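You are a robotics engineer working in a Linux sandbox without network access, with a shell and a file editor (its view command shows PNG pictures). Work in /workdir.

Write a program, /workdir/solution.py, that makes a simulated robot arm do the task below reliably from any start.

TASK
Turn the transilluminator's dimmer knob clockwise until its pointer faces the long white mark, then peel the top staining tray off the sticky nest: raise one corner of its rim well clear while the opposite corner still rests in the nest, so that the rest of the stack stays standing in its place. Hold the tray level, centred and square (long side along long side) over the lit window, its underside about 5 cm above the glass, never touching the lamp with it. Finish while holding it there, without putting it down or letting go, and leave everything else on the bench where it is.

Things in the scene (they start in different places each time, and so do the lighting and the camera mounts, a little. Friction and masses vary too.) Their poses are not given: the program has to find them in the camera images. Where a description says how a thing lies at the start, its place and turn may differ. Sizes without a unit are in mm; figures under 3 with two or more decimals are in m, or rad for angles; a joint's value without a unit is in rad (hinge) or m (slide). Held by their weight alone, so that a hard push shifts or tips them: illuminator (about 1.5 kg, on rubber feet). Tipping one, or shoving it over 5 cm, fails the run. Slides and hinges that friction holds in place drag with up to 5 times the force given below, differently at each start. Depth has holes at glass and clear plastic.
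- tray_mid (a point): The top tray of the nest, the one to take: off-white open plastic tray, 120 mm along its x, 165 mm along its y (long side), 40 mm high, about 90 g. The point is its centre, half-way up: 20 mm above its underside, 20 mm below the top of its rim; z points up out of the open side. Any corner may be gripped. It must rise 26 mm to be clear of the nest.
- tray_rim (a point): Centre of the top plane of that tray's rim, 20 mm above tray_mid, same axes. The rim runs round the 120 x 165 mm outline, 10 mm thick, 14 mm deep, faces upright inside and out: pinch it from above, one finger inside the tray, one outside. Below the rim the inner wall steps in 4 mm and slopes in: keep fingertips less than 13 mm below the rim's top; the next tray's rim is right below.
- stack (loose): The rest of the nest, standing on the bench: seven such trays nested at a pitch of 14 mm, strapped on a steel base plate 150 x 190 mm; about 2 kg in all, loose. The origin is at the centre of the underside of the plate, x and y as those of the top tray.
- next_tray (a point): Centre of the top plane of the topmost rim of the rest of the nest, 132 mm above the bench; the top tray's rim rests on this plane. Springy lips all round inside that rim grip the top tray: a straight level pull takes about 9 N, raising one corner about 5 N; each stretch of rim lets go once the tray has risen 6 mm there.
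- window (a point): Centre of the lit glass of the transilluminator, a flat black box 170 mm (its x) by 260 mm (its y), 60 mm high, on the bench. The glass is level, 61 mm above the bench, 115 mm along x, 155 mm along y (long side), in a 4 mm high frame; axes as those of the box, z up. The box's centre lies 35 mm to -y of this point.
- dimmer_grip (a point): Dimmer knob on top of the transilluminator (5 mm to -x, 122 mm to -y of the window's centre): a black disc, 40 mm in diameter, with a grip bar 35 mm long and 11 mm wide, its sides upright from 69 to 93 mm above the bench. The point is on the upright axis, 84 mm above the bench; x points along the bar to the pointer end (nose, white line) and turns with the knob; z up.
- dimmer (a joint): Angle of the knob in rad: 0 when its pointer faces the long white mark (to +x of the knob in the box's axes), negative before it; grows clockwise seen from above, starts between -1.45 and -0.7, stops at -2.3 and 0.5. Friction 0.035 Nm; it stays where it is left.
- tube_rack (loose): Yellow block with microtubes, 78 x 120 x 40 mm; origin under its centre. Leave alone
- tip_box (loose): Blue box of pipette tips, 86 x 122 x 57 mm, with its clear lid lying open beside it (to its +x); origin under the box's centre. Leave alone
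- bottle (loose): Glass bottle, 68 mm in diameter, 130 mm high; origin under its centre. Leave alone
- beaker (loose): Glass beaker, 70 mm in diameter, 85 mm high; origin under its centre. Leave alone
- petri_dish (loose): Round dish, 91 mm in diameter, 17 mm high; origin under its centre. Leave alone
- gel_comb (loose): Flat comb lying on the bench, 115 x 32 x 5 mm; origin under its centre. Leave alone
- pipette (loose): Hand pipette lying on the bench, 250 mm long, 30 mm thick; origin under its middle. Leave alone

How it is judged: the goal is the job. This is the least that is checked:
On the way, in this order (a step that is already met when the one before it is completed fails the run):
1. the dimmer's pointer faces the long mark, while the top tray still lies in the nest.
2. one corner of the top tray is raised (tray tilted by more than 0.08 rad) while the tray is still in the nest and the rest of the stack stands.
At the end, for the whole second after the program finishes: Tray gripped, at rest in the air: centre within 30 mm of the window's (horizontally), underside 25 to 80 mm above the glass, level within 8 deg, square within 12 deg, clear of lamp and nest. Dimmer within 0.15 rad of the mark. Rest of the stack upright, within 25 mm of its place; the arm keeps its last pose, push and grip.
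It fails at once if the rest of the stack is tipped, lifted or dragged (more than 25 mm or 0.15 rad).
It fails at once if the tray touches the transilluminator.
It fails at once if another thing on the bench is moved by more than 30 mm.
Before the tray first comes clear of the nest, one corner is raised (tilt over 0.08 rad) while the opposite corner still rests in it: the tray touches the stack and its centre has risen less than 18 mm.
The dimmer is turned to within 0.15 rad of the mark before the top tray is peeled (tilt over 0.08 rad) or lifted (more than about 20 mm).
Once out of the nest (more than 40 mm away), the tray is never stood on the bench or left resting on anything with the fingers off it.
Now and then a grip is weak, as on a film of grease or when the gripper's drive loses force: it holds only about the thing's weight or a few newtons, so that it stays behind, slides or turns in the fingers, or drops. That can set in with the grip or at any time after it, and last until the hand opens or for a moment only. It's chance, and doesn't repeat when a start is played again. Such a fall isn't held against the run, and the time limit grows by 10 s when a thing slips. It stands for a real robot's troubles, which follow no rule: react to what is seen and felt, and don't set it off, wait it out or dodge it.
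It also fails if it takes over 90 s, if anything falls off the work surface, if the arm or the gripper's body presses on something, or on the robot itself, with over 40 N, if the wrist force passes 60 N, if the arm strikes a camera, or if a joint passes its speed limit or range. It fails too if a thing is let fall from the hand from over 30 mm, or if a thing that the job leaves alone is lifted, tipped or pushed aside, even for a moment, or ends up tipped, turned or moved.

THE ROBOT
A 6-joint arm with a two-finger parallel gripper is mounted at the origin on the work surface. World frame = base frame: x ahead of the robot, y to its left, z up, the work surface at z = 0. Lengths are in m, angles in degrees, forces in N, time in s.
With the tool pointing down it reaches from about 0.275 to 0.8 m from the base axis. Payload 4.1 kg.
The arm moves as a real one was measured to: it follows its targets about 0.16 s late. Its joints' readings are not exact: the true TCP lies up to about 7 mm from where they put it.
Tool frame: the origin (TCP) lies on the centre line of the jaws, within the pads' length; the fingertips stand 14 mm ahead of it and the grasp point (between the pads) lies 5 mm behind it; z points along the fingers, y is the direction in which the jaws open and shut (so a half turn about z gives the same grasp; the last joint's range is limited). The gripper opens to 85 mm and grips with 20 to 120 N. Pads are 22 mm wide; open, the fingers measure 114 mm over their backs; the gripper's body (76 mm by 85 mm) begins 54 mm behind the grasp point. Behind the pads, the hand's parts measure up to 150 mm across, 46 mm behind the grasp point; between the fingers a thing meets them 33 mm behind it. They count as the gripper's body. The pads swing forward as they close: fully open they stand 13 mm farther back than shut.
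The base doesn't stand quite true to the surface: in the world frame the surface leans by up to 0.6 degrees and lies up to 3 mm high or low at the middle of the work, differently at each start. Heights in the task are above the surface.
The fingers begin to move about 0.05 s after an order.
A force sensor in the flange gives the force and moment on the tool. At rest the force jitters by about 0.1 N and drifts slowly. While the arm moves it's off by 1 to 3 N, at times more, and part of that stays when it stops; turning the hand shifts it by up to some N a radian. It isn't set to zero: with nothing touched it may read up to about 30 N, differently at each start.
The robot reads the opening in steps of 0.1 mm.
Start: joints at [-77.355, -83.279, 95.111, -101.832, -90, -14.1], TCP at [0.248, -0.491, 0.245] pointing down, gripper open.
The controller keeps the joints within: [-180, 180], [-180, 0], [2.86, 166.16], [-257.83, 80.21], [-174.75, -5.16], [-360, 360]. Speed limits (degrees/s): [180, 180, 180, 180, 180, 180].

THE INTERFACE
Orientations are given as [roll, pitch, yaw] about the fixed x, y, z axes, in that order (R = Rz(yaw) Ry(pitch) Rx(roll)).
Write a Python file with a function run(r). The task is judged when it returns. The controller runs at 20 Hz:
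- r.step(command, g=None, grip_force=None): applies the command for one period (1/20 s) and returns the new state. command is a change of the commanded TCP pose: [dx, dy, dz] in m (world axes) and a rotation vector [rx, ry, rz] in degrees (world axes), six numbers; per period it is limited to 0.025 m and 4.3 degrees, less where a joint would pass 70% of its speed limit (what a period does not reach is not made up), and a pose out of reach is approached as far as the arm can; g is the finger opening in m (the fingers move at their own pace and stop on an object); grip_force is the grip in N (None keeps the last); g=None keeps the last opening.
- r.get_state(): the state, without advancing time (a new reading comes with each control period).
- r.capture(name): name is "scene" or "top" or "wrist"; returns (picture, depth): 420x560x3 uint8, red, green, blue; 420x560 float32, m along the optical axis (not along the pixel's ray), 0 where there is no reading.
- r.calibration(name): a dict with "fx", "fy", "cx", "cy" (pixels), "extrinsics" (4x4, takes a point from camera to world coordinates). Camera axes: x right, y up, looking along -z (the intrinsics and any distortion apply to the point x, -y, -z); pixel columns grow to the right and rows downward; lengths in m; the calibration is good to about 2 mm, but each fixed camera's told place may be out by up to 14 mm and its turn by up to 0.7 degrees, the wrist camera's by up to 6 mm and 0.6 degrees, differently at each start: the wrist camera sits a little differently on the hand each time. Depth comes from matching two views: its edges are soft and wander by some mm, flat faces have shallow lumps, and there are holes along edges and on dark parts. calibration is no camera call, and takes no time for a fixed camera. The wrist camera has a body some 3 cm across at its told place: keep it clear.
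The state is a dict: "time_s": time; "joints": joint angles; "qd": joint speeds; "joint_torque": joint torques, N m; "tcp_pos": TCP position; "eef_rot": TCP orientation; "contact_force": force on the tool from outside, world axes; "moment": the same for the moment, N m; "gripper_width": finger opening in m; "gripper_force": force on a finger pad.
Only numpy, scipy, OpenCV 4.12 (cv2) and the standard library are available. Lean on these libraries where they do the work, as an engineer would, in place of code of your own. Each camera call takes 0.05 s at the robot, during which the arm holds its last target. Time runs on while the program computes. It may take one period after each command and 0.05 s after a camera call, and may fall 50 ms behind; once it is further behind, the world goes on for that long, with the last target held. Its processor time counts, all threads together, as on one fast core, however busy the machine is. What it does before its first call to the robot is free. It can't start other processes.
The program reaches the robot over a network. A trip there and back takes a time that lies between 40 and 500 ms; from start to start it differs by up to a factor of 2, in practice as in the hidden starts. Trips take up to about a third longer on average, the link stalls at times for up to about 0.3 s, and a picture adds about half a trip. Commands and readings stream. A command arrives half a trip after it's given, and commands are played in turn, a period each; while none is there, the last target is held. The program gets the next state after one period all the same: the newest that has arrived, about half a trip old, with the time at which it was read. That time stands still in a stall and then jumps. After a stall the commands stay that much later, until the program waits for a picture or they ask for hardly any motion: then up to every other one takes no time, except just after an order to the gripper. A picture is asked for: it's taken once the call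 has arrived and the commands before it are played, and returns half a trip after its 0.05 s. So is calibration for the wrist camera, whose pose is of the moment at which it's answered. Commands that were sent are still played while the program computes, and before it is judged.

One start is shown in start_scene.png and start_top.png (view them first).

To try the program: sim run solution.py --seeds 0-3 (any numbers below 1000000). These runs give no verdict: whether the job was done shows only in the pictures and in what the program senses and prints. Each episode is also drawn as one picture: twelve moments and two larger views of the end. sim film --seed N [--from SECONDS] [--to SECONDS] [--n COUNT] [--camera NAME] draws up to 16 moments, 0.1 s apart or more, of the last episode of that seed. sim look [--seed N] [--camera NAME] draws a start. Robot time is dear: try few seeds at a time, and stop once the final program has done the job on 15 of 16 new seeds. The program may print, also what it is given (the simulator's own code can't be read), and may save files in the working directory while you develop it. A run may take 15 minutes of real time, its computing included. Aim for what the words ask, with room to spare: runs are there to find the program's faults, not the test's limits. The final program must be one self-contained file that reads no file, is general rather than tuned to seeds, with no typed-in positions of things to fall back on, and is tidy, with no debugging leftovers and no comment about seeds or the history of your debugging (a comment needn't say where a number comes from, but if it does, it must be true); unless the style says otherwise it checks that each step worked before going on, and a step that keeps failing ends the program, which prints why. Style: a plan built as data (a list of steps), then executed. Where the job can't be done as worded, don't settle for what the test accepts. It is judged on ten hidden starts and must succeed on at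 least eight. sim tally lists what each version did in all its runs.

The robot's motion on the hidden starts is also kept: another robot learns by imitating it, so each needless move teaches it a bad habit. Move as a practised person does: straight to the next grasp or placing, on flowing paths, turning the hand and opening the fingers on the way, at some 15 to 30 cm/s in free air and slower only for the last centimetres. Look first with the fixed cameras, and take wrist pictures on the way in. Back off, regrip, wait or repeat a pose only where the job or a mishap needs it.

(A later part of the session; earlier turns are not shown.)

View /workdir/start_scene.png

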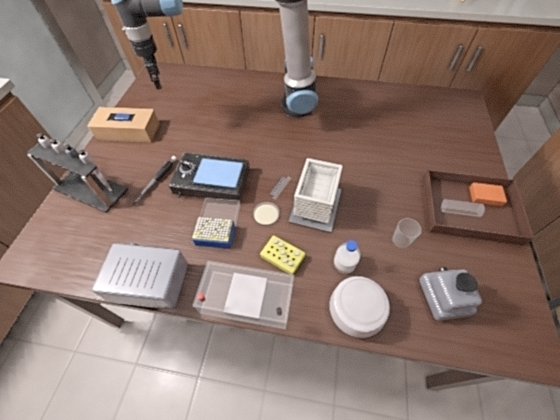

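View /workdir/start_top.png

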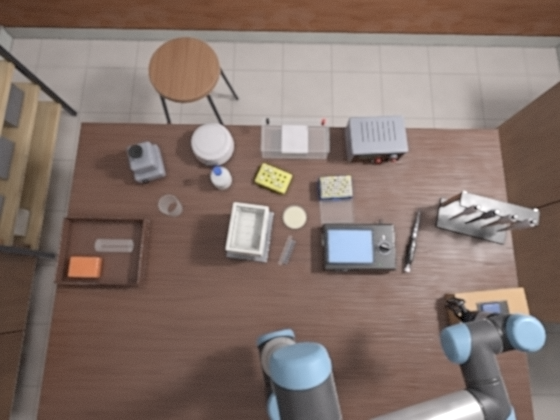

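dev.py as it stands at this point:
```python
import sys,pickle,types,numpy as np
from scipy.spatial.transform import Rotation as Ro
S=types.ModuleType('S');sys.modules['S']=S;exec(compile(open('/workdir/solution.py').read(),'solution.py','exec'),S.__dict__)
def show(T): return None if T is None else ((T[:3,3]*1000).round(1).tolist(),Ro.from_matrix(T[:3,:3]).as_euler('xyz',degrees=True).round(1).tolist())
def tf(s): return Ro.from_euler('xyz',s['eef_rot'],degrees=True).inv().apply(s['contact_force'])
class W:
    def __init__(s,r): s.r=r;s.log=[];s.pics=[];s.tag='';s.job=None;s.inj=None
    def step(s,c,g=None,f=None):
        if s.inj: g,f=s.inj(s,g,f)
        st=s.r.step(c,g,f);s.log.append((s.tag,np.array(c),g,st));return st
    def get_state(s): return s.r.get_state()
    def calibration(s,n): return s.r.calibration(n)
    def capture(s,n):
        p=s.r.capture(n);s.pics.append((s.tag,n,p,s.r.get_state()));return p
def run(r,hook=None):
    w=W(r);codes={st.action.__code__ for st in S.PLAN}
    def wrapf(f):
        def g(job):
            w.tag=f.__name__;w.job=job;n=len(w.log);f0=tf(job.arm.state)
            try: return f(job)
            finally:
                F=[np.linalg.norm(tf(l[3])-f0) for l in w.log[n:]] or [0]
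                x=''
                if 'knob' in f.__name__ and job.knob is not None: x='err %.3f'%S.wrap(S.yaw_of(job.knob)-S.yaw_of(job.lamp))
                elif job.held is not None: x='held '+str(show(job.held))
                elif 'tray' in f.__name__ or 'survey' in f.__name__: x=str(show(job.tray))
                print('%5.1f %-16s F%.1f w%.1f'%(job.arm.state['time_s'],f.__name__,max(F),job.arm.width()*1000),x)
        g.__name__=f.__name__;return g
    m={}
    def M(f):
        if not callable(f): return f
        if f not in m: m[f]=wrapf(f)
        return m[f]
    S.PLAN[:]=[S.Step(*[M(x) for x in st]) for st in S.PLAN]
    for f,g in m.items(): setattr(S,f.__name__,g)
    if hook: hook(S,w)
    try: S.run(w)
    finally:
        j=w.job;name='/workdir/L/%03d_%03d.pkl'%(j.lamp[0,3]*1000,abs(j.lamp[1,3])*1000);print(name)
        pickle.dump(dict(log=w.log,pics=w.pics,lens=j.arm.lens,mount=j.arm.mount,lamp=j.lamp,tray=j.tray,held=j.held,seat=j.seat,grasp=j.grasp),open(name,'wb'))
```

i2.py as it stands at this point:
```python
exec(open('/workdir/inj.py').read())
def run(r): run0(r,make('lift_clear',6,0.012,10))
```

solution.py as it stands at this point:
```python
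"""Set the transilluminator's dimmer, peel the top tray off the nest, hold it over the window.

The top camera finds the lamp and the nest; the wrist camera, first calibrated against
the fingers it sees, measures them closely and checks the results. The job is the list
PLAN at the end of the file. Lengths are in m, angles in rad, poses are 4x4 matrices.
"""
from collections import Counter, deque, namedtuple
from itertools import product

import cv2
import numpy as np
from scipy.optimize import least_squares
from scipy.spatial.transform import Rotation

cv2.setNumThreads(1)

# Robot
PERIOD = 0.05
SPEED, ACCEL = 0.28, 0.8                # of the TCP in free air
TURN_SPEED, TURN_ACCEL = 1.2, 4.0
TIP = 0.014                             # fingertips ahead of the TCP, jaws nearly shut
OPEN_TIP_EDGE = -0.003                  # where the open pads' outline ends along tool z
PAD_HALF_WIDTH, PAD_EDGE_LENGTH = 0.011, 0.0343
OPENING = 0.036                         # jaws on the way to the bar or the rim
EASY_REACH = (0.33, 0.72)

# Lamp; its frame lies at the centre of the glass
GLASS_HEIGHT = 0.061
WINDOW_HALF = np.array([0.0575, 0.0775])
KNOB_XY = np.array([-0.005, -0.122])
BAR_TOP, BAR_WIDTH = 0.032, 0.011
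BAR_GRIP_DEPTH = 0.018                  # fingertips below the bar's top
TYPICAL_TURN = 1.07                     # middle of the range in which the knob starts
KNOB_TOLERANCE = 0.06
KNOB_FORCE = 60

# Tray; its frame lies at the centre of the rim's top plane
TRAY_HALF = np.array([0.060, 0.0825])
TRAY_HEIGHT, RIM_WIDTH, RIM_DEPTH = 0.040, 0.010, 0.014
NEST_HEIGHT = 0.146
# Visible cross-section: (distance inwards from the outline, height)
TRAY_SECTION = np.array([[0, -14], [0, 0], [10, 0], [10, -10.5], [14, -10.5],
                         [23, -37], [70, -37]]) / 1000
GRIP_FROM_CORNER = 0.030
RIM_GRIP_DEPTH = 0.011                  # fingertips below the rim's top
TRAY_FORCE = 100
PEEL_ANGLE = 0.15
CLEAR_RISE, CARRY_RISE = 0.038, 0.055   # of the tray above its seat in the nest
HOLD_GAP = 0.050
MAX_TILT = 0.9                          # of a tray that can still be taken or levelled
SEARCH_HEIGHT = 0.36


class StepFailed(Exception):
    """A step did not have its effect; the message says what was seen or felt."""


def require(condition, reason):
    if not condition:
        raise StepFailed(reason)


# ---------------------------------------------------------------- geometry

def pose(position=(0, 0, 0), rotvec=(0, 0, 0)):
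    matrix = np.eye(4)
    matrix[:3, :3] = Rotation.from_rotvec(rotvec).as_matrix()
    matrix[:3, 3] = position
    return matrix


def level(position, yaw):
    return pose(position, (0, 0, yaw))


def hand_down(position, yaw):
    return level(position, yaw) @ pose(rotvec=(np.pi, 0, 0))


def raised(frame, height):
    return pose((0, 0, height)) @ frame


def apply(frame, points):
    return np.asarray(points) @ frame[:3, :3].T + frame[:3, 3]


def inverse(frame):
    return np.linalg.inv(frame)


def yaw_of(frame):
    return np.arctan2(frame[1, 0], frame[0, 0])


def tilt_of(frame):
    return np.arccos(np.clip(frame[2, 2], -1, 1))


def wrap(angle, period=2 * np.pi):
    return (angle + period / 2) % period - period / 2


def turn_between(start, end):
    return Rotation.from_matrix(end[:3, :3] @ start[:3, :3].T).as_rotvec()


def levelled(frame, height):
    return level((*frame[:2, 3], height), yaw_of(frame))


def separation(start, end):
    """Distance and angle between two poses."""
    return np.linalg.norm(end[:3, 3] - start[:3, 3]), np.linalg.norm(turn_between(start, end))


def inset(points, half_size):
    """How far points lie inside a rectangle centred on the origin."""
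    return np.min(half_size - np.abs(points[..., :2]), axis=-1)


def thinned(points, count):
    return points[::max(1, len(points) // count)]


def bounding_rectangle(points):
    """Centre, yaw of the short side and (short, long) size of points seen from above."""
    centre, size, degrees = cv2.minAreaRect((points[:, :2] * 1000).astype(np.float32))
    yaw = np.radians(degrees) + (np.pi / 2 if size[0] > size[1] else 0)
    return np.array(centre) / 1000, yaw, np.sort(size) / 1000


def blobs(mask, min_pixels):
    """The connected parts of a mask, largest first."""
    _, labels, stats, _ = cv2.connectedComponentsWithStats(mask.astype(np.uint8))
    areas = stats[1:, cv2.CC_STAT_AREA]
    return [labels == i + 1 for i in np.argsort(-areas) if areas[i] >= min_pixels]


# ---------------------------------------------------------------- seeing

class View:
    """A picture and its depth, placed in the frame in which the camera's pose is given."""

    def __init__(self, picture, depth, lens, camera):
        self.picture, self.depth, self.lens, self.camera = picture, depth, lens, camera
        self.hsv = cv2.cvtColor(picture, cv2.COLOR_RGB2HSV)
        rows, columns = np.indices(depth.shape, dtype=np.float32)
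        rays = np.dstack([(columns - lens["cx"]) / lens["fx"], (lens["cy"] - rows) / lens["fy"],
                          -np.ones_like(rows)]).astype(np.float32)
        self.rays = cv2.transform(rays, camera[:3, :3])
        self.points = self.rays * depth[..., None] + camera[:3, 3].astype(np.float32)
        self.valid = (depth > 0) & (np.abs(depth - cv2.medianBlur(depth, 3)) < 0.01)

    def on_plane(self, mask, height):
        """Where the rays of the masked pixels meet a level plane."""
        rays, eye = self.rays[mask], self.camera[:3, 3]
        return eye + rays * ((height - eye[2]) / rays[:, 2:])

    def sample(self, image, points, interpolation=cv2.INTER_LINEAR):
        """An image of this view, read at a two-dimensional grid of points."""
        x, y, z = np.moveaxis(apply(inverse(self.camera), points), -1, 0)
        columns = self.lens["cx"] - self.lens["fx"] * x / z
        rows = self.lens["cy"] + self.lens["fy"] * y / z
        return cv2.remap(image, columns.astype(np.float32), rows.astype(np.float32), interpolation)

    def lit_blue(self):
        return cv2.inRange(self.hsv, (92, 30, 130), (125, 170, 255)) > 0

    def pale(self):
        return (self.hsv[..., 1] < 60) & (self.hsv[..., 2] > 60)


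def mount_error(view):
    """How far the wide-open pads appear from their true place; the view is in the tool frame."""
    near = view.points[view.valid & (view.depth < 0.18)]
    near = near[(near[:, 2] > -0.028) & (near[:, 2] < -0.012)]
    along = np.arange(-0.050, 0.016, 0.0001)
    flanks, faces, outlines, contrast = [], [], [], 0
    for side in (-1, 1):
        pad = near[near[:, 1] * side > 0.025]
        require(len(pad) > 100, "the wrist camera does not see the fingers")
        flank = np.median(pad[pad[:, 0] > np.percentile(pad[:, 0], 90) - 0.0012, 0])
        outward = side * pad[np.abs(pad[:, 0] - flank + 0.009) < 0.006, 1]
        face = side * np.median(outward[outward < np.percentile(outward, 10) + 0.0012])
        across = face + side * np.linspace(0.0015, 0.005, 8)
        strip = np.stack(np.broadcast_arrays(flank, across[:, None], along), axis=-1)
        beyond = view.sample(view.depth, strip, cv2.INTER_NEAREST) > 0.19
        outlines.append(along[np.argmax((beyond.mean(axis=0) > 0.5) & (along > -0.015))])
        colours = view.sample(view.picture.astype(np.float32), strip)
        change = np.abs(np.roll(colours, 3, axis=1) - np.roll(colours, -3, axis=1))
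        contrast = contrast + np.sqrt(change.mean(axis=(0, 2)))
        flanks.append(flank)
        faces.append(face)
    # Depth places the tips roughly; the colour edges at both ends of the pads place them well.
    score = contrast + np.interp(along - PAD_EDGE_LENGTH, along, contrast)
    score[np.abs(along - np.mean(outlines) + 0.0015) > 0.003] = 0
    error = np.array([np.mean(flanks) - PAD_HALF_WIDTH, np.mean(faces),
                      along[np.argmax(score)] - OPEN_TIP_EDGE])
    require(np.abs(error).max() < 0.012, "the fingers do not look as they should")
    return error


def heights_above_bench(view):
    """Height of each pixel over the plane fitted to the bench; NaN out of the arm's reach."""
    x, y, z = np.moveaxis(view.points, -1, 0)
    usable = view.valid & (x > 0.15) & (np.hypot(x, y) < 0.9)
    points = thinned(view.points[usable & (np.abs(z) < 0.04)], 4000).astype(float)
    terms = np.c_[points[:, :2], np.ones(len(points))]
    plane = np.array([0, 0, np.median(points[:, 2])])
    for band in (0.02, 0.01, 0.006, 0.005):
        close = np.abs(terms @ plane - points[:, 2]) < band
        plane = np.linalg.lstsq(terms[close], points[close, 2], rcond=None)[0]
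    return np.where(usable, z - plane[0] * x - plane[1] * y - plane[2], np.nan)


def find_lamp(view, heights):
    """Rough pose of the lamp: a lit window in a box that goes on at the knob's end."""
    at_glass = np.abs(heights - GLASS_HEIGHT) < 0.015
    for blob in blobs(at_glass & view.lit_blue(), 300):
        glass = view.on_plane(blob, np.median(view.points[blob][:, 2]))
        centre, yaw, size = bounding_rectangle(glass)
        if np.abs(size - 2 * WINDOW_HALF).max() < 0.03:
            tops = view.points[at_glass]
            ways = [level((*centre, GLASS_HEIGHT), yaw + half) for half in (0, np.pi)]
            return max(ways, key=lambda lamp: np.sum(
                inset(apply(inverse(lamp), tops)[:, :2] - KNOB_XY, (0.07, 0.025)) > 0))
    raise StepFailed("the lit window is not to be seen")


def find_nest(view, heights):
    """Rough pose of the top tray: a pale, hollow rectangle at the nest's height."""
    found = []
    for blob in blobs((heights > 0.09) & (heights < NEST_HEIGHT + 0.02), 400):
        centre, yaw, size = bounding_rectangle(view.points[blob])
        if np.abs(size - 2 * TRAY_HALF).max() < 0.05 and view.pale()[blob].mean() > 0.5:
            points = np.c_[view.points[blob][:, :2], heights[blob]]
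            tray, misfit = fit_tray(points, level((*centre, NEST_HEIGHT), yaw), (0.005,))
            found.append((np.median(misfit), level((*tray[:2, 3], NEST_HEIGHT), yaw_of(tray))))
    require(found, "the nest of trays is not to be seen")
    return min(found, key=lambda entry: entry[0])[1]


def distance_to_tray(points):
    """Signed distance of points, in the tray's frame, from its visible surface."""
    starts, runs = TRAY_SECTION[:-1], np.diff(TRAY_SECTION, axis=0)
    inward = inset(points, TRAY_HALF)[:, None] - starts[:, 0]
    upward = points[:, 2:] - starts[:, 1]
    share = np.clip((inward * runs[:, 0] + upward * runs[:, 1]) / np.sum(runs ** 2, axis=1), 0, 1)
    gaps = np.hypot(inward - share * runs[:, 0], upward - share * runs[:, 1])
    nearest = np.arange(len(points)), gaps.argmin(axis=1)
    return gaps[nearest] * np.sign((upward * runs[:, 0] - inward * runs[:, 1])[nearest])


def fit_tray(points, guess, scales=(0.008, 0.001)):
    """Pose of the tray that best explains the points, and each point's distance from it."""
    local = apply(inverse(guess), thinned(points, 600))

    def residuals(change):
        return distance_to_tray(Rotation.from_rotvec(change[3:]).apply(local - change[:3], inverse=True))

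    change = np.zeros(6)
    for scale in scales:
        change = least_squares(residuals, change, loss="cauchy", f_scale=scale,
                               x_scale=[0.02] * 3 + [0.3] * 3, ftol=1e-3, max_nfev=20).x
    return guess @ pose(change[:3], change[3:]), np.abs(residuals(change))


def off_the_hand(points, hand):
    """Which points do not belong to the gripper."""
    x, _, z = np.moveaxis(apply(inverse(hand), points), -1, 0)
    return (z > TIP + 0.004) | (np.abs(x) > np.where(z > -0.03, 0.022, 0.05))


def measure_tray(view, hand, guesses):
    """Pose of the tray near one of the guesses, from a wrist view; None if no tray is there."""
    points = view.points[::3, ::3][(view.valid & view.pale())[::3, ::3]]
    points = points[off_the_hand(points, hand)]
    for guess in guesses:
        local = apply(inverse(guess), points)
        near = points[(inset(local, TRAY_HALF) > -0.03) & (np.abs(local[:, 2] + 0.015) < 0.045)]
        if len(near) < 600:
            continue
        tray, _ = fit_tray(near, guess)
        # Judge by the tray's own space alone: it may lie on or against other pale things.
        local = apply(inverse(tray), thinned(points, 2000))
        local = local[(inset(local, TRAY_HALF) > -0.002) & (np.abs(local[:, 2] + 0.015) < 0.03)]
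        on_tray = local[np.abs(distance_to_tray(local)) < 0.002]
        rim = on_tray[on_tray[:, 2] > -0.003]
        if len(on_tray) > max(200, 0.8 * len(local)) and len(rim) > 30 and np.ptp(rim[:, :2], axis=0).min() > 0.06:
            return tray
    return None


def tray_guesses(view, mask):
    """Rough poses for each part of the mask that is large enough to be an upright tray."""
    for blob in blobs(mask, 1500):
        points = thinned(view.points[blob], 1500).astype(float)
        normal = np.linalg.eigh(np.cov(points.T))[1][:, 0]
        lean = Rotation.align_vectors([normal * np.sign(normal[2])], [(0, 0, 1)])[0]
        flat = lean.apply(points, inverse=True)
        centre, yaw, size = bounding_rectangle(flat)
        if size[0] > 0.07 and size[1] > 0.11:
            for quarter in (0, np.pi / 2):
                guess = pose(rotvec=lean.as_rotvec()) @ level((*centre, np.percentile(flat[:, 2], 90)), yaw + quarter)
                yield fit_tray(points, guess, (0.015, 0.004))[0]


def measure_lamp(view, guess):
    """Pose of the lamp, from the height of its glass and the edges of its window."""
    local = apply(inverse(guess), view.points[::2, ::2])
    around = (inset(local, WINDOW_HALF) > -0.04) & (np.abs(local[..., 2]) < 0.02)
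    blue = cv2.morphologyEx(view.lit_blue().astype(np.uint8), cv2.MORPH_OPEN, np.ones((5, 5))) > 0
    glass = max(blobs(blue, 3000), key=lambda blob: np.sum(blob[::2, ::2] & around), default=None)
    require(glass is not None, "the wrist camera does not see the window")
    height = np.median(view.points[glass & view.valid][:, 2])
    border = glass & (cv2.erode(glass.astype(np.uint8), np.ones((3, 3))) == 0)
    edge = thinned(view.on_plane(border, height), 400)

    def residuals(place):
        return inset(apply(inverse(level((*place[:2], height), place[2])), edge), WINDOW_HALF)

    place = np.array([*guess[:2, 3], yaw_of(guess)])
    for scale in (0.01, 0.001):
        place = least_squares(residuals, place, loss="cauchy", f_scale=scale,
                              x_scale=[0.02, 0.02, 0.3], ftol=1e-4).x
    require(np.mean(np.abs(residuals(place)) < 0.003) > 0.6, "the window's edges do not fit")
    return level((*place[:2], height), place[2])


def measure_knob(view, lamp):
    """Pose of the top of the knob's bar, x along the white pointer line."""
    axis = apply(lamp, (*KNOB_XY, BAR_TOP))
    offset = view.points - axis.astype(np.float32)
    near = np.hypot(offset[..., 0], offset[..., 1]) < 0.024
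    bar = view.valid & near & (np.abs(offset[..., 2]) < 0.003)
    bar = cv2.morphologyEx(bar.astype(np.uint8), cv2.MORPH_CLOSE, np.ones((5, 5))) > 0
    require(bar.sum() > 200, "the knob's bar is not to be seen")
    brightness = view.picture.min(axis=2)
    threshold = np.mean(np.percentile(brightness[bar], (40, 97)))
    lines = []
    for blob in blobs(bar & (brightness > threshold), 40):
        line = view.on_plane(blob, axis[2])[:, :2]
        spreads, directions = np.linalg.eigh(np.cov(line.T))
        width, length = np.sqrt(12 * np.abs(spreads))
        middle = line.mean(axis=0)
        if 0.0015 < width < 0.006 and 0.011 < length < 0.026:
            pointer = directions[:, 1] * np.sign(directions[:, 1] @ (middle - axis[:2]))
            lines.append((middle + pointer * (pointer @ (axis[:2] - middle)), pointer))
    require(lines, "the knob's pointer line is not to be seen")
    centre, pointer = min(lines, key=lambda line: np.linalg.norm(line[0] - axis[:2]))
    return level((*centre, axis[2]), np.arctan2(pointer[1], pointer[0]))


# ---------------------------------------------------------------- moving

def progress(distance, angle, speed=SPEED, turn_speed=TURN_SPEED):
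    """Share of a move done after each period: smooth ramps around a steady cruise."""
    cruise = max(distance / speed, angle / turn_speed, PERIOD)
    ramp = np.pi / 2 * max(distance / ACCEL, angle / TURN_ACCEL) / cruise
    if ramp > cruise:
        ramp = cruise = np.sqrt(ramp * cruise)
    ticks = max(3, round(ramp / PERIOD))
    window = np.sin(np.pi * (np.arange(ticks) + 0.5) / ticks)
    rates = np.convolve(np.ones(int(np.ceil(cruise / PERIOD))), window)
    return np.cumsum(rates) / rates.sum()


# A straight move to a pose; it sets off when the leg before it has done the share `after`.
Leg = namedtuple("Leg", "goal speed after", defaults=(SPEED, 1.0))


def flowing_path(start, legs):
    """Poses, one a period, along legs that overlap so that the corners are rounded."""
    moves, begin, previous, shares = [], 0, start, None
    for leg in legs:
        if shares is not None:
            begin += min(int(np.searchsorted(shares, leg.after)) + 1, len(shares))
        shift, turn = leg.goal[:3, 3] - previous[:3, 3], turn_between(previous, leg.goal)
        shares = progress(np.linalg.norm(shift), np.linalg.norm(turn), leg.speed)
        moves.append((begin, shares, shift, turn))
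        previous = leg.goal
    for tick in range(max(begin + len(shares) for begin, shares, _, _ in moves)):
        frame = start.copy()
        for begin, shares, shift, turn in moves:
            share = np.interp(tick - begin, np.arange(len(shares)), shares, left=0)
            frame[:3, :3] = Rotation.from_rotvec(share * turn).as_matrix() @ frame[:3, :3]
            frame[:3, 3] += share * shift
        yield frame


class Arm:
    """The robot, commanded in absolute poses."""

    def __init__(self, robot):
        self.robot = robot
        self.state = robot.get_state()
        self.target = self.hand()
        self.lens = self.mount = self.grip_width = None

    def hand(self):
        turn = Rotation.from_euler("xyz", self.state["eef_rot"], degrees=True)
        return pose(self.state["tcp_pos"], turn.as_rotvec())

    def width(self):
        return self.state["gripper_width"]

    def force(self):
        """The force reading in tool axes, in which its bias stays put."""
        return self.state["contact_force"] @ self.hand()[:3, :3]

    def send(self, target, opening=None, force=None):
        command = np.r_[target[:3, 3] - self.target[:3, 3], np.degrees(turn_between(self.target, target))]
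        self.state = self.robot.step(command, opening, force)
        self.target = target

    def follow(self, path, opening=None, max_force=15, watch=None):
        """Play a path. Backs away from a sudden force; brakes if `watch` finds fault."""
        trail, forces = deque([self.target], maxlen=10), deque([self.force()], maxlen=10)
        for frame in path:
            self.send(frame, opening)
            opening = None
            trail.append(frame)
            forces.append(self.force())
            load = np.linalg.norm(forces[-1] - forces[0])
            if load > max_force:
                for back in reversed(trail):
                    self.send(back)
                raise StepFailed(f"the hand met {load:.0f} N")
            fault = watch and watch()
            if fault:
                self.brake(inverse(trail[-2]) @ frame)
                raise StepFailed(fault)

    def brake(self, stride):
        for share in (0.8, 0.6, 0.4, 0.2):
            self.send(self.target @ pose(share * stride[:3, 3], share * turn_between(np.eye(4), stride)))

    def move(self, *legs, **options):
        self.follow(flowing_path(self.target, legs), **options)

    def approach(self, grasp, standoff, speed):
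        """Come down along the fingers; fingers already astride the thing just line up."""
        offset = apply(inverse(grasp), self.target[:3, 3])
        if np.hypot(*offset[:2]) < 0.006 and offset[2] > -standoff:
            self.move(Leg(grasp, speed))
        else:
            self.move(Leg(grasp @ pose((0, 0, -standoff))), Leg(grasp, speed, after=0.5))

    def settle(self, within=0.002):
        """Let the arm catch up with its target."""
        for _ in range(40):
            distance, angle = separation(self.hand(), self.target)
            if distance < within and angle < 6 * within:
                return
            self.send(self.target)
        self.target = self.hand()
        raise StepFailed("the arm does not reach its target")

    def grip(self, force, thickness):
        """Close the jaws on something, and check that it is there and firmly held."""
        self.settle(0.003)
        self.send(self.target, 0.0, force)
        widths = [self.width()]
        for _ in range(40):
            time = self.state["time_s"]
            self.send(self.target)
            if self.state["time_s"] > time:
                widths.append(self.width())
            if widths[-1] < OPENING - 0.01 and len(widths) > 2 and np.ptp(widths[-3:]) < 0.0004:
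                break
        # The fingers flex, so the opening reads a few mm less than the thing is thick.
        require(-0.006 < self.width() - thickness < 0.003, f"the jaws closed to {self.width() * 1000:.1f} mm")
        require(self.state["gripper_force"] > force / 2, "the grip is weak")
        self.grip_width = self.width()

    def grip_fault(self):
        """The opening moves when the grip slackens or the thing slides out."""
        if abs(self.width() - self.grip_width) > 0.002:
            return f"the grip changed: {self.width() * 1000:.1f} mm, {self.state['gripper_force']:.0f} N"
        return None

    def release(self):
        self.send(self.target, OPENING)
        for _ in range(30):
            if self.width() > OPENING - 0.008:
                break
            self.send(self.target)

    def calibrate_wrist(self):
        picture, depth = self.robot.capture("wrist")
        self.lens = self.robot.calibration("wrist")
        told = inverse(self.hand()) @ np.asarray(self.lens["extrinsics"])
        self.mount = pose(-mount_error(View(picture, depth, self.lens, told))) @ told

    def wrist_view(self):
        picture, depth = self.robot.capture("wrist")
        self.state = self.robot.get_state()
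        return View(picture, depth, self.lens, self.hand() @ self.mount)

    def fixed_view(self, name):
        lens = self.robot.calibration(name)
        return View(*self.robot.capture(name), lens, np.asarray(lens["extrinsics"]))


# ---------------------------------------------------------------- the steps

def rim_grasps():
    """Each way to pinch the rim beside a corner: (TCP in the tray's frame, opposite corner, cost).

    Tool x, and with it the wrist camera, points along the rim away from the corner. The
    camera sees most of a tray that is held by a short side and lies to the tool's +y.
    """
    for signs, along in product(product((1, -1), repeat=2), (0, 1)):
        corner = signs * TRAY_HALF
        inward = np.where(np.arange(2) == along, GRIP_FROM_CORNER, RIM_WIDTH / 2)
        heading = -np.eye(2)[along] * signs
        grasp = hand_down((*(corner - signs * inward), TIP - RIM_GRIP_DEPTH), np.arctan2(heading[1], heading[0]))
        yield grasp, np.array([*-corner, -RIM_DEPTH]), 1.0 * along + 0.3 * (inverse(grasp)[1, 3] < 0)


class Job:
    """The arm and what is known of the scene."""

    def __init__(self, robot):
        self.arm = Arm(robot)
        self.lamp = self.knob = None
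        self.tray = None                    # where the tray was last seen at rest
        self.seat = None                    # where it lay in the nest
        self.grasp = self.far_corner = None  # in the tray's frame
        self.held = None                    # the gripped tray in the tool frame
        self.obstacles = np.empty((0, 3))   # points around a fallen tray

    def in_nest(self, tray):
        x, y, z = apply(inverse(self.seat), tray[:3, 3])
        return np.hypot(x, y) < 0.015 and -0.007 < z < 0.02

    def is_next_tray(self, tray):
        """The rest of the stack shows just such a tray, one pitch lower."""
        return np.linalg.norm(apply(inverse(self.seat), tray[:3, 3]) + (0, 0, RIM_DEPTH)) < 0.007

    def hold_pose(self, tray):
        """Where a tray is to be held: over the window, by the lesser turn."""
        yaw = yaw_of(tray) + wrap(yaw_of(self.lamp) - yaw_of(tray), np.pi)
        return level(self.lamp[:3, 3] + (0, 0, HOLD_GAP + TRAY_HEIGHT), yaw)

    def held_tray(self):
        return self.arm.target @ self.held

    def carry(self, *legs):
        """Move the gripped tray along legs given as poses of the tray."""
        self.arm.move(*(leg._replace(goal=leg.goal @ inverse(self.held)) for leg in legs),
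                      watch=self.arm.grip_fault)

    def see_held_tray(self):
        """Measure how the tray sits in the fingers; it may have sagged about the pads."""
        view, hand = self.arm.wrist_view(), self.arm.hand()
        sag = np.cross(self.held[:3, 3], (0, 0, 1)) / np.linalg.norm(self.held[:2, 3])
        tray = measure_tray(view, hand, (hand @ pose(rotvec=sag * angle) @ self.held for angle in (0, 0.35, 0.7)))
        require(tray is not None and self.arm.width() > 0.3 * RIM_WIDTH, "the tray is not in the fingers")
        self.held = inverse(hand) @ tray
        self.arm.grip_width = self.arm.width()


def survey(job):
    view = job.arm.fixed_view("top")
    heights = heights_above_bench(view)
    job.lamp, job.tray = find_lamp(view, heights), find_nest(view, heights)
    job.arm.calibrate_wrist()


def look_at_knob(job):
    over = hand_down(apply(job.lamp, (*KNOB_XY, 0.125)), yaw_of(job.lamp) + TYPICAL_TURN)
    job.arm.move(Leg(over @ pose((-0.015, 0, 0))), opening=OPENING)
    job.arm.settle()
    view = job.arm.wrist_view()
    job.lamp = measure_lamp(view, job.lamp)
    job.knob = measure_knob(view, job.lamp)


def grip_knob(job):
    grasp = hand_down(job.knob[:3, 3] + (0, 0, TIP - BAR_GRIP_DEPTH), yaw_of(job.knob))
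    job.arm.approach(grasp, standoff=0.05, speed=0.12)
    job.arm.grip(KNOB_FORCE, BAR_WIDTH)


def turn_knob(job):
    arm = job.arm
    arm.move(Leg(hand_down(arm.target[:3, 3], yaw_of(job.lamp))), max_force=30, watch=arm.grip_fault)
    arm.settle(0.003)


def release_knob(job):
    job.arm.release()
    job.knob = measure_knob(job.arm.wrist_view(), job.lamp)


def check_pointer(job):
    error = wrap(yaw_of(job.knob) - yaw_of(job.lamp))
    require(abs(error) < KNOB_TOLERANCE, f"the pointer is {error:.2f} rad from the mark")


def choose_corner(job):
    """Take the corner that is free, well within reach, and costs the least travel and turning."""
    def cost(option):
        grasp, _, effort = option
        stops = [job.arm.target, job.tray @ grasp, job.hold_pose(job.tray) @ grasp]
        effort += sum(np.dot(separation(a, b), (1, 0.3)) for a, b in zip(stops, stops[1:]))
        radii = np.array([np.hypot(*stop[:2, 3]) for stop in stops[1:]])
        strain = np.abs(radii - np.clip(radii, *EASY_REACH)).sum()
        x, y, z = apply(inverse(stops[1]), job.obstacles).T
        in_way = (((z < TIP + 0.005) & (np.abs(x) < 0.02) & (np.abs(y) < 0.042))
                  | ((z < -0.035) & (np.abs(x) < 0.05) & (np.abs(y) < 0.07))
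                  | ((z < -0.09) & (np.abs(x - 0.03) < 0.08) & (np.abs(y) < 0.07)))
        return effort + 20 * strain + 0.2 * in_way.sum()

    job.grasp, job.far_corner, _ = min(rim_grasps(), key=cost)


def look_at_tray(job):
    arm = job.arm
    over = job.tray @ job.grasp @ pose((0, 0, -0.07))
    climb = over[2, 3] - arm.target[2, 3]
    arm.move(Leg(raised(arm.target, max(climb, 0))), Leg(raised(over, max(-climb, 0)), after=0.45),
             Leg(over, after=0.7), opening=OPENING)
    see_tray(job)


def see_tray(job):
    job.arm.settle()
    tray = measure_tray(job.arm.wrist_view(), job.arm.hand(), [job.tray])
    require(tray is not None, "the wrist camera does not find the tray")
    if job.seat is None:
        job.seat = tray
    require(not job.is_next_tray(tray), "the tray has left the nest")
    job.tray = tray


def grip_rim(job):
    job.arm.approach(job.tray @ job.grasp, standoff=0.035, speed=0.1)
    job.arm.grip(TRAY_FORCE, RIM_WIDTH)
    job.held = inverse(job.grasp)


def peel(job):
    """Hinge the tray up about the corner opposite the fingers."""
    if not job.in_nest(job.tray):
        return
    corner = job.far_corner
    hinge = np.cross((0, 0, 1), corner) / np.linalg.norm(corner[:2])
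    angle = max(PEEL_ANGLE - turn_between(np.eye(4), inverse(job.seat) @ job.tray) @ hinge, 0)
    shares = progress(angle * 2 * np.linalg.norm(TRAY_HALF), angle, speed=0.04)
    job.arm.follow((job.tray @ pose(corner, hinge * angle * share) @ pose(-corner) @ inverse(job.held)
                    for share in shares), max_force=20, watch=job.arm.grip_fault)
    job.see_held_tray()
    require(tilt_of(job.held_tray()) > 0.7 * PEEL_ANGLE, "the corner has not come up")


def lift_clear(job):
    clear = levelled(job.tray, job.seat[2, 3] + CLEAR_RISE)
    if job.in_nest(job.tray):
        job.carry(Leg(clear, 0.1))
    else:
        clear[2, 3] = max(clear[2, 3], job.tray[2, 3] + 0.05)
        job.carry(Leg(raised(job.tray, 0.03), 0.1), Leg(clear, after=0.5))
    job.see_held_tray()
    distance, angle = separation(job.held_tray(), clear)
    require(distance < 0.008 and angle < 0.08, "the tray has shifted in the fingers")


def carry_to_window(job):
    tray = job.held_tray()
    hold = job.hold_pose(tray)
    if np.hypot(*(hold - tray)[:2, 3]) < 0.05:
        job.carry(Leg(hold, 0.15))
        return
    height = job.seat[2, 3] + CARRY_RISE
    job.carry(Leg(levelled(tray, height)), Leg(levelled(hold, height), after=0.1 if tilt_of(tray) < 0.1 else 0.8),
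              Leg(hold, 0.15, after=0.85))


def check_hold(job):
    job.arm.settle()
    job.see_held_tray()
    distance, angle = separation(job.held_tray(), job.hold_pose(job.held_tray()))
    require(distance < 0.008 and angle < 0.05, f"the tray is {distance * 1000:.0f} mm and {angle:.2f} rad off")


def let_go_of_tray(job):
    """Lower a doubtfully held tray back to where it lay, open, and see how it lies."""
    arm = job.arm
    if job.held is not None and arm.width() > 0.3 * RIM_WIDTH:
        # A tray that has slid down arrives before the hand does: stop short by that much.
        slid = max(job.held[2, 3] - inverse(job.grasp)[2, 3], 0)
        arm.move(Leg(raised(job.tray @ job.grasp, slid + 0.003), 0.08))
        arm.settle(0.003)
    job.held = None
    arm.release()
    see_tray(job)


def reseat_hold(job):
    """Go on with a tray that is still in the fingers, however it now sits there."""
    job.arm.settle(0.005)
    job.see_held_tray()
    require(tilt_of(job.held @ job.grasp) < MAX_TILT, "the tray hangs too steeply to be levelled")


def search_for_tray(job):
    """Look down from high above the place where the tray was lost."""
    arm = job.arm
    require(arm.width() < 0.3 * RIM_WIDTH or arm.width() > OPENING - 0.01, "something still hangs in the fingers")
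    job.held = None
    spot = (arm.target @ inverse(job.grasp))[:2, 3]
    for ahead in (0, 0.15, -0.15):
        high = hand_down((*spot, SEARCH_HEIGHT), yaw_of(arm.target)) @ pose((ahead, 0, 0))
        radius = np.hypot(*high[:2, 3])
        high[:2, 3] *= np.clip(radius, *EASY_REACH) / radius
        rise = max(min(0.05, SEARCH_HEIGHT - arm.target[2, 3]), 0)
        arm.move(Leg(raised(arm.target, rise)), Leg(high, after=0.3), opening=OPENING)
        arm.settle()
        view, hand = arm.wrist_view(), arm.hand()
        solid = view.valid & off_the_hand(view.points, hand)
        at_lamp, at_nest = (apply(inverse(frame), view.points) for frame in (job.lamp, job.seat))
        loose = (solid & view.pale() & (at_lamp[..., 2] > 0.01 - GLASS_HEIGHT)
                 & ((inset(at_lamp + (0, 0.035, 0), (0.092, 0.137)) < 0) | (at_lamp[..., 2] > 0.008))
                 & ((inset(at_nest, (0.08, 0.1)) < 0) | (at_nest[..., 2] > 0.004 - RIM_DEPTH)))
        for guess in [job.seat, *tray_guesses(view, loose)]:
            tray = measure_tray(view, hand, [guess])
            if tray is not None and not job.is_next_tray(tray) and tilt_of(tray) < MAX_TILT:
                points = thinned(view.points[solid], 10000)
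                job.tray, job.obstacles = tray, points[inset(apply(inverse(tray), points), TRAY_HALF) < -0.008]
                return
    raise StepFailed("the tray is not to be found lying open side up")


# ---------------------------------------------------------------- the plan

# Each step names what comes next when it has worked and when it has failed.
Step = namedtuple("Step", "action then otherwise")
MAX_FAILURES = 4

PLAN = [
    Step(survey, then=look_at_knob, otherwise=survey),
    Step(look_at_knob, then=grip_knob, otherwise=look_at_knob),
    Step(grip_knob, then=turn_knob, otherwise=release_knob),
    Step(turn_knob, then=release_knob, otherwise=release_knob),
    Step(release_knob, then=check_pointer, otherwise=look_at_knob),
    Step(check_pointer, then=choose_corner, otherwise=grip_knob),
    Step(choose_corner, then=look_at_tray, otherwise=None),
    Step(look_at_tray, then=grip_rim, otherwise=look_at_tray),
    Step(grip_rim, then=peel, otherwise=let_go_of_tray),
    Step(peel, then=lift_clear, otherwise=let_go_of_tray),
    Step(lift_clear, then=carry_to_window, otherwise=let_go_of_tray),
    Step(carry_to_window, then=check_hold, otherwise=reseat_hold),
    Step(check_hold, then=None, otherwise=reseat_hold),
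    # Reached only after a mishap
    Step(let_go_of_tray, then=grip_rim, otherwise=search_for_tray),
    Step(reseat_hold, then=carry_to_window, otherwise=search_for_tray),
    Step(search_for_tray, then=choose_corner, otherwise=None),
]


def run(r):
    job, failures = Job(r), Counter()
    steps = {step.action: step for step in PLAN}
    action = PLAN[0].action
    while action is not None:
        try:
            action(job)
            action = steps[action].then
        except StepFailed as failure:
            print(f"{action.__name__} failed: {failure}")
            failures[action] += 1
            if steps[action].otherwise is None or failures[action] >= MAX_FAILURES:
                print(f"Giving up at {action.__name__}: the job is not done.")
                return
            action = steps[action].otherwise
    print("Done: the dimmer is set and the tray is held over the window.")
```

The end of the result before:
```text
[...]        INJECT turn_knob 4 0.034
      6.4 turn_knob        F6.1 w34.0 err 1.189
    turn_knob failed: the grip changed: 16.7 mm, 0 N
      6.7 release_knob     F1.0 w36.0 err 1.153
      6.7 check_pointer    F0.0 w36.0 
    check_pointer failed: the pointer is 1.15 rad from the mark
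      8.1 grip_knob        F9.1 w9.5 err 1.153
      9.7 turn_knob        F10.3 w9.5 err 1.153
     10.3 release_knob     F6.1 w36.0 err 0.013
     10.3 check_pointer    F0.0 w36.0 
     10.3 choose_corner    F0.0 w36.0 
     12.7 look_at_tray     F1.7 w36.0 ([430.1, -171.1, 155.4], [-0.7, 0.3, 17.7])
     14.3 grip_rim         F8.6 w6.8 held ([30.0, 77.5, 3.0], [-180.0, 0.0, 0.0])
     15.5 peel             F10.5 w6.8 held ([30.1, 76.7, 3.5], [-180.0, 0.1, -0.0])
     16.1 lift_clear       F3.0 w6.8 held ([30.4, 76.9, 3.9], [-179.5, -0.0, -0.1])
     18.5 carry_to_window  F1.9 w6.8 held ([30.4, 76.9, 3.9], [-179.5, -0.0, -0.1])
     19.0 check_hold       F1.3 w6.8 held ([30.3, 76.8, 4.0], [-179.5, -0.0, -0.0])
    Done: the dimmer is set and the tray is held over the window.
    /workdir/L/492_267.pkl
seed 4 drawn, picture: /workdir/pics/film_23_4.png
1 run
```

```bash
cd /workdir; python3 - <<'E'
s=open('solution.py').read()
def rep(a,b):
    global s
    assert s.count(a)==1,a
    s=s.replace(a,b)
a=s.index("    def follow(");b=s.index("    def brake(")
s=s[:a]+'''    def send_guarded(self, target, opening=None, max_force=MAX_FORCE):
        """Send a target; on a sudden rise of force, go back to where the hand was before it."""
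        self.send(target, opening)
        self.recent.append((self.hand(), self.force()))
        free, unloaded = self.recent[0]
        load = np.linalg.norm(self.force() - unloaded)
        if load > max_force:
            self.recent.clear()
            for frame in flowing_path(self.target, [Leg(free)]):
                self.send(frame)
            raise StepFailed(f"the hand met {load:.0f} N")

    def follow(self, path, opening=None, max_force=MAX_FORCE, watch=None):
        """Play a path; brake and fail if `watch` reports a fault."""
        for frame in path:
            stride = inverse(self.target) @ frame
            self.send_guarded(frame, opening, max_force)
            opening = None
            fault = watch and watch()
            if fault:
                self.brake(stride)
                raise StepFailed(fault)

'''+s[b:]
rep("EASY_REACH =","MAX_FORCE = 20                          # N of sudden load that counts as a collision\nEASY_REACH =")
rep("self.grip_width = None\n","self.grip_width = None\n        self.recent = deque(maxlen=10)      # (hand pose, force) of the last periods\n")
rep('''                return
            self.send(self.target)
        self.target = self.hand()''','''                return
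            self.send_guarded(self.target)
        self.target = self.hand()''')
rep('''        # The fingers flex''','''        self.recent.clear()
        # The fingers flex''')
rep('''                break
            self.send(self.target)

''','''                break
            self.send(self.target)
        self.recent.clear()

''')
rep('''require(self.state["gripper_force"] > force / 2, "the grip is weak")
        self.grip_width = self.width()
''','''self.require_firm(force)
        self.grip_width = self.width()

    def require_firm(self, force):
        require(self.state["gripper_force"] > force / 2, "the grip is weak")
''')
rep('''    hinge = np.cross((0, 0, 1), corner) / np.linalg.norm(corner[:2])
    angle = max(PEEL_ANGLE - turn_between(np.eye(4), inverse(job.seat) @ job.tray) @ hinge, 0)
''','''    diagonal = np.array([*corner[:2], 0]) / np.linalg.norm(corner[:2])
    hinge = np.cross((0, 0, 1), diagonal)
    raised_already = -(job.tray[:3, :3] @ diagonal) @ job.seat[:3, 2]
    angle = max(PEEL_ANGLE - raised_already, 0)
''')
rep("for share in shares), max_force=20, watch","for share in shares), watch")
rep('''    require(tilt_of(job.held_tray()) > 0.7 * PEEL_ANGLE, "the corner has not come up")
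''','''    job.arm.require_firm(TRAY_FORCE)
    require(tilt_of(job.held_tray()) > 0.7 * PEEL_ANGLE, "the corner has not come up")
    require(apply(job.held_tray() - job.tray, corner)[2] < 0.006, "the opposite corner has come up too")
''')
rep('''    distance, angle = separation(job.held_tray(), clear)
''','''    job.arm.require_firm(TRAY_FORCE)
    distance, angle = separation(job.held_tray(), clear)
''')
a=s.index("def let_go_of_tray");b=s.index("def reseat_hold")
s=s[:a]+'''def lower_tray(job):
    """Bring a doubtfully held tray back to just above where it lay.

    The fingertips stay above that rim, so they meet nothing if the tray has gone ahead.
    """
    arm = job.arm
    gap = RIM_GRIP_DEPTH + 0.005
    low = raised(job.tray @ job.grasp, gap)
    if arm.target[2, 3] > low[2, 3]:
        job.see_held_tray()
        drop = min(arm.target[2, 3] - low[2, 3], job.held_tray()[2, 3] - job.tray[2, 3] - gap)
        if drop > 0:
            arm.move(Leg(raised(arm.target, -drop), 0.08), watch=arm.grip_fault)
            arm.settle(0.004)


def let_go_of_tray(job):
    job.arm.release()
    see_tray(job)


'''+s[b:]
rep("Step(peel, then=lift_clear, otherwise=let_go_of_tray)","Step(peel, then=lift_clear, otherwise=lower_tray)")
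rep("then=carry_to_window, otherwise=let_go_of_tray)","then=carry_to_window, otherwise=lower_tray)")
rep("    Step(let_go_of_tray,","    Step(lower_tray, then=let_go_of_tray, otherwise=let_go_of_tray),\n    Step(let_go_of_tray,")
rep("    job.held = None\n    spot","    spot")
open('solution.py','w').write(s)
s=open('dev.py').read()
s=s.replace("elif job.held is not None:","elif job.held is not None and not any(k in f.__name__ for k in('search','let_go','look')):")
open('dev.py','w').write(s)
E
mk(){ echo "exec(open('/workdir/inj.py').read())
def run(r): run0(r,make($2))" > $1; }
mk i4.py "'carry_to_window',12,0.0112,2"; 
sim run i2.py --seeds 1,5; sim run i4.py --seeds 6,7
```

```text
seed 1: ran (20.72 s, 0.16 s of it while the program computed)
  peaks (forces smoothed over 0.04 s; joint_speed as a share of its limit): {'wrist_N': 6.89, 'joint_speed': 0.36}
  printed:
      0.0 survey           F0.0 w85.4 ([620.3, -37.6, 146.0], [0.0, 0.0, 104.9])
      3.8 look_at_knob     F9.7 w36.0 err 0.862
      5.4 grip_knob        F9.1 w9.5 err 0.862
      6.8 turn_knob        F6.1 w9.5 err 0.862
      7.2 release_knob     F6.8 w36.0 err 0.006
      7.2 check_pointer    F0.0 w36.0 
      7.2 choose_corner    F0.0 w36.0 
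      9.6 look_at_tray     F6.2 w36.0 ([631.7, -60.8, 150.5], [-0.3, 0.5, 104.3])
     11.1 grip_rim         F6.1 w6.8 held ([30.0, 77.5, 3.0], [180.0, 0.0, 180.0])
     12.2 peel             F7.0 w6.8 held ([29.0, 76.9, 3.5], [179.9, -0.2, -179.9])
       INJECT lift_clear 6 0.012
     12.8 lift_clear       F2.4 w12.0 held ([29.0, 76.9, 3.5], [179.9, -0.2, -179.9])
    lift_clear failed: the grip changed: 11.7 mm, 0 N
     13.0 lower_tray       F0.0 w12.0 held ([29.2, 76.9, 36.8], [179.7, -0.8, -179.8])
     13.5 let_go_of_tray   F0.3 w36.0 ([631.7, -60.8, 154.8], [-0.3, 0.7, 104.0])
     14.7 grip_rim         F6.3 w6.8 held ([30.0, 77.5, 3.0], [180.0, 0.0, 180.0])
     15.8 peel             F4.4 w6.8 held ([29.7, 77.0, 3.8], [179.6, 0.1, -179.8])
     16.5 lift_clear       F1.3 w6.8 held ([29.5, 76.9, 3.8], [179.6, 0.2, 179.9])
     18.9 carry_to_window  F7.7 w6.8 held ([29.5, 76.9, 3.8], [179.6, 0.2, 179.9])
     19.3 check_hold       F0.8 w6.8 held ([29.7, 76.7, 3.8], [179.6, 0.2, 179.8])
    Done: the dimmer is set and the tray is held over the window.
    /workdir/L/439_255.pkl
seed 5: ran (21.66 s)
  peaks (forces smoothed over 0.04 s; joint_speed as a share of its limit): {'wrist_N': 10.58, 'joint_speed': 0.37}
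  printed:
      0.0 survey           F0.0 w85.4 ([417.9, -258.6, 146.0], [0.0, 0.0, 165.6])
      3.9 look_at_knob     F25.9 w36.0 err 0.715
      5.6 grip_knob        F12.2 w9.5 err 0.715
      6.8 turn_knob        F12.6 w9.5 err 0.715
      7.3 release_knob     F7.8 w36.0 err 0.002
      7.3 check_pointer    F0.0 w36.0 
      7.3 choose_corner    F0.0 w36.0 
     10.0 look_at_tray     F1.8 w36.0 ([422.2, -265.4, 147.9], [0.2, 0.4, 166.0])
     11.5 grip_rim         F14.9 w6.8 held ([30.0, 77.5, 3.0], [180.0, 0.0, 180.0])
     12.6 peel             F9.8 w6.8 held ([29.7, 77.1, 3.5], [180.0, -0.1, -179.4])
       INJECT lift_clear 6 0.012
     13.2 lift_clear       F3.0 w12.0 held ([29.7, 77.1, 3.5], [180.0, -0.1, -179.4])
    lift_clear failed: the grip changed: 10.4 mm, 0 N
     13.4 lower_tray       F0.0 w12.0 held ([30.1, 76.8, 36.9], [-179.8, -0.7, -179.6])
     14.0 let_go_of_tray   F0.4 w36.0 ([422.4, -265.4, 152.4], [0.2, 0.5, 165.9])
     15.4 grip_rim         F6.3 w6.8 held ([30.0, 77.5, 3.0], [180.0, 0.0, 180.0])
     16.5 peel             F5.4 w6.8 held ([29.7, 77.1, 3.8], [179.7, 0.0, -179.5])
     17.2 lift_clear       F1.0 w6.8 held ([29.4, 77.0, 3.8], [179.8, 0.1, -179.5])
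     19.8 carry_to_window  F2.3 w6.8 held ([29.4, 77.0, 3.8], [179.8, 0.1, -179.5])
     20.3 check_hold       F1.2 w6.8 held ([29.6, 77.1, 3.8], [179.8, 0.1, -179.4])
    Done: the dimmer is set and the tray is held over the window.
    /workdir/L/596_247.pkl
seed 1 drawn, picture: /workdir/pics/film_25_1.png
seed 5 drawn, picture: /workdir/pics/film_25_5.png
2 run
seed 6: ran (26.37 s, 0.24 s of it while the program computed)
  peaks (forces smoothed over 0.04 s; joint_speed as a share of its limit): {'wrist_N': 11.87, 'joint_speed': 0.38}
  printed:
      0.0 survey           F0.0 w85.4 ([519.6, -321.7, 146.0], [0.0, 0.0, 178.0])
      4.0 look_at_knob     F21.8 w36.0 err 1.379
      5.7 grip_knob        F13.8 w9.6 err 1.379
      7.4 turn_knob        F22.7 w9.6 err 1.379
      7.9 release_knob     F12.0 w36.0 err 0.007
      7.9 check_pointer    F0.0 w36.0 
      7.9 choose_corner    F0.0 w36.0 
     10.8 look_at_tray     F3.5 w36.0 ([523.2, -321.8, 153.2], [0.4, -0.2, 177.8])
     12.2 grip_rim         F13.3 w6.9 held ([30.0, 77.5, 3.0], [180.0, 0.0, 180.0])
     13.4 peel             F9.0 w6.9 held ([29.9, 76.8, 3.4], [180.0, -0.1, -179.9])
     14.1 lift_clear       F3.2 w6.9 held ([29.8, 76.8, 4.0], [179.5, 0.0, -179.9])
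       INJECT carry_to_window 12 0.0112
     15.0 carry_to_window  F2.3 w0.0 held ([29.8, 76.8, 4.0], [179.5, 0.0, -179.9])
    carry_to_window failed: the grip changed: 11.0 mm, 0 N
     15.5 reseat_hold      F1.5 w0.0 held ([29.8, 76.8, 4.0], [179.5, 0.0, -179.9])
    reseat_hold failed: the tray is not in the fingers
     17.4 search_for_tray  F1.7 w36.0 ([524.7, -278.3, 173.0], [-13.8, -0.1, 177.9])
     17.4 choose_corner    F0.0 w36.0 held ([29.8, 76.8, 4.0], [179.5, 0.0, -179.9])
     19.3 look_at_tray     F3.0 w36.0 ([524.4, -277.6, 171.8], [-13.8, -0.4, 178.1])
     20.9 grip_rim         F3.0 w6.9 held ([30.0, 77.5, 3.0], [180.0, 0.0, 180.0])
     20.9 peel             F0.0 w6.9 held ([30.0, 77.5, 3.0], [180.0, 0.0, 180.0])
     21.9 lift_clear       F4.1 w6.9 held ([30.5, 76.8, 3.6], [179.7, -0.1, -179.7])
     24.6 carry_to_window  F3.4 w6.9 held ([30.5, 76.8, 3.6], [179.7, -0.1, -179.7])
     25.0 check_hold       F1.3 w6.9 held ([30.5, 76.9, 3.7], [179.8, -0.1, -179.8])
    Done: the dimmer is set and the tray is held over the window.
    /workdir/L/532_275.pkl
seed 7: ran (29.86 s, 0.34 s of it while the program computed)
  peaks (forces smoothed over 0.04 s; joint_speed as a share of its limit): {'wrist_N': 11.0, 'joint_speed': 0.37}
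  printed:
      0.0 survey           F0.0 w85.4 ([601.3, -361.1, 146.0], [0.0, 0.0, 90.3])
      4.3 look_at_knob     F21.3 w36.0 err 1.124
      6.0 grip_knob        F9.5 w9.5 err 1.124
      7.6 turn_knob        F9.6 w9.5 err 1.124
      8.3 release_knob     F10.6 w36.0 err 0.008
      8.3 check_pointer    F0.0 w36.0 
      8.3 choose_corner    F0.0 w36.0 
     12.1 look_at_tray     F14.5 w36.0 ([603.8, -364.7, 150.7], [-0.6, 0.7, 89.5])
     13.7 grip_rim         F6.6 w6.6 held ([30.0, 77.5, 3.0], [-180.0, 0.0, 0.0])
     14.9 peel             F5.9 w6.6 held ([31.1, 76.9, 3.5], [179.8, 0.0, 0.1])
     15.6 lift_clear       F2.5 w6.6 held ([31.5, 76.5, 4.5], [-179.4, -0.3, -0.2])
       INJECT carry_to_window 12 0.0112
     16.6 carry_to_window  F2.8 w0.0 held ([31.5, 76.5, 4.5], [-179.4, -0.3, -0.2])
    carry_to_window failed: the grip changed: 10.0 mm, 4 N
     17.2 reseat_hold      F1.6 w0.0 held ([31.5, 76.5, 4.5], [-179.4, -0.3, -0.2])
    reseat_hold failed: the tray is not in the fingers
     19.1 search_for_tray  F1.6 w36.0 ([603.1, -348.0, 171.0], [2.1, -16.0, 79.5])
     19.1 choose_corner    F0.0 w36.0 held ([31.5, 76.5, 4.5], [-179.4, -0.3, -0.2])
     21.7 look_at_tray     F5.3 w36.0 ([601.6, -348.2, 166.6], [2.5, -16.6, 79.6])
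     23.4 grip_rim         F2.7 w6.6 held ([30.0, 77.5, 3.0], [-180.0, 0.0, 0.0])
     23.4 peel             F0.0 w6.6 held ([30.0, 77.5, 3.0], [-180.0, 0.0, 0.0])
     24.5 lift_clear       F3.9 w6.6 held ([31.6, 76.7, 4.2], [-179.7, 0.1, -0.2])
     27.8 carry_to_window  F12.6 w6.6 held ([31.6, 76.7, 4.2], [-179.7, 0.1, -0.2])
     28.4 check_hold       F1.7 w6.6 held ([31.5, 77.0, 4.2], [-179.7, -0.1, -0.1])
    Done: the dimmer is set and the tray is held over the window.
    /workdir/L/560_310.pkl
seed 6 drawn, picture: /workdir/pics/film_27_6.png
seed 7 drawn, picture: /workdir/pics/film_27_7.png
2 run
```

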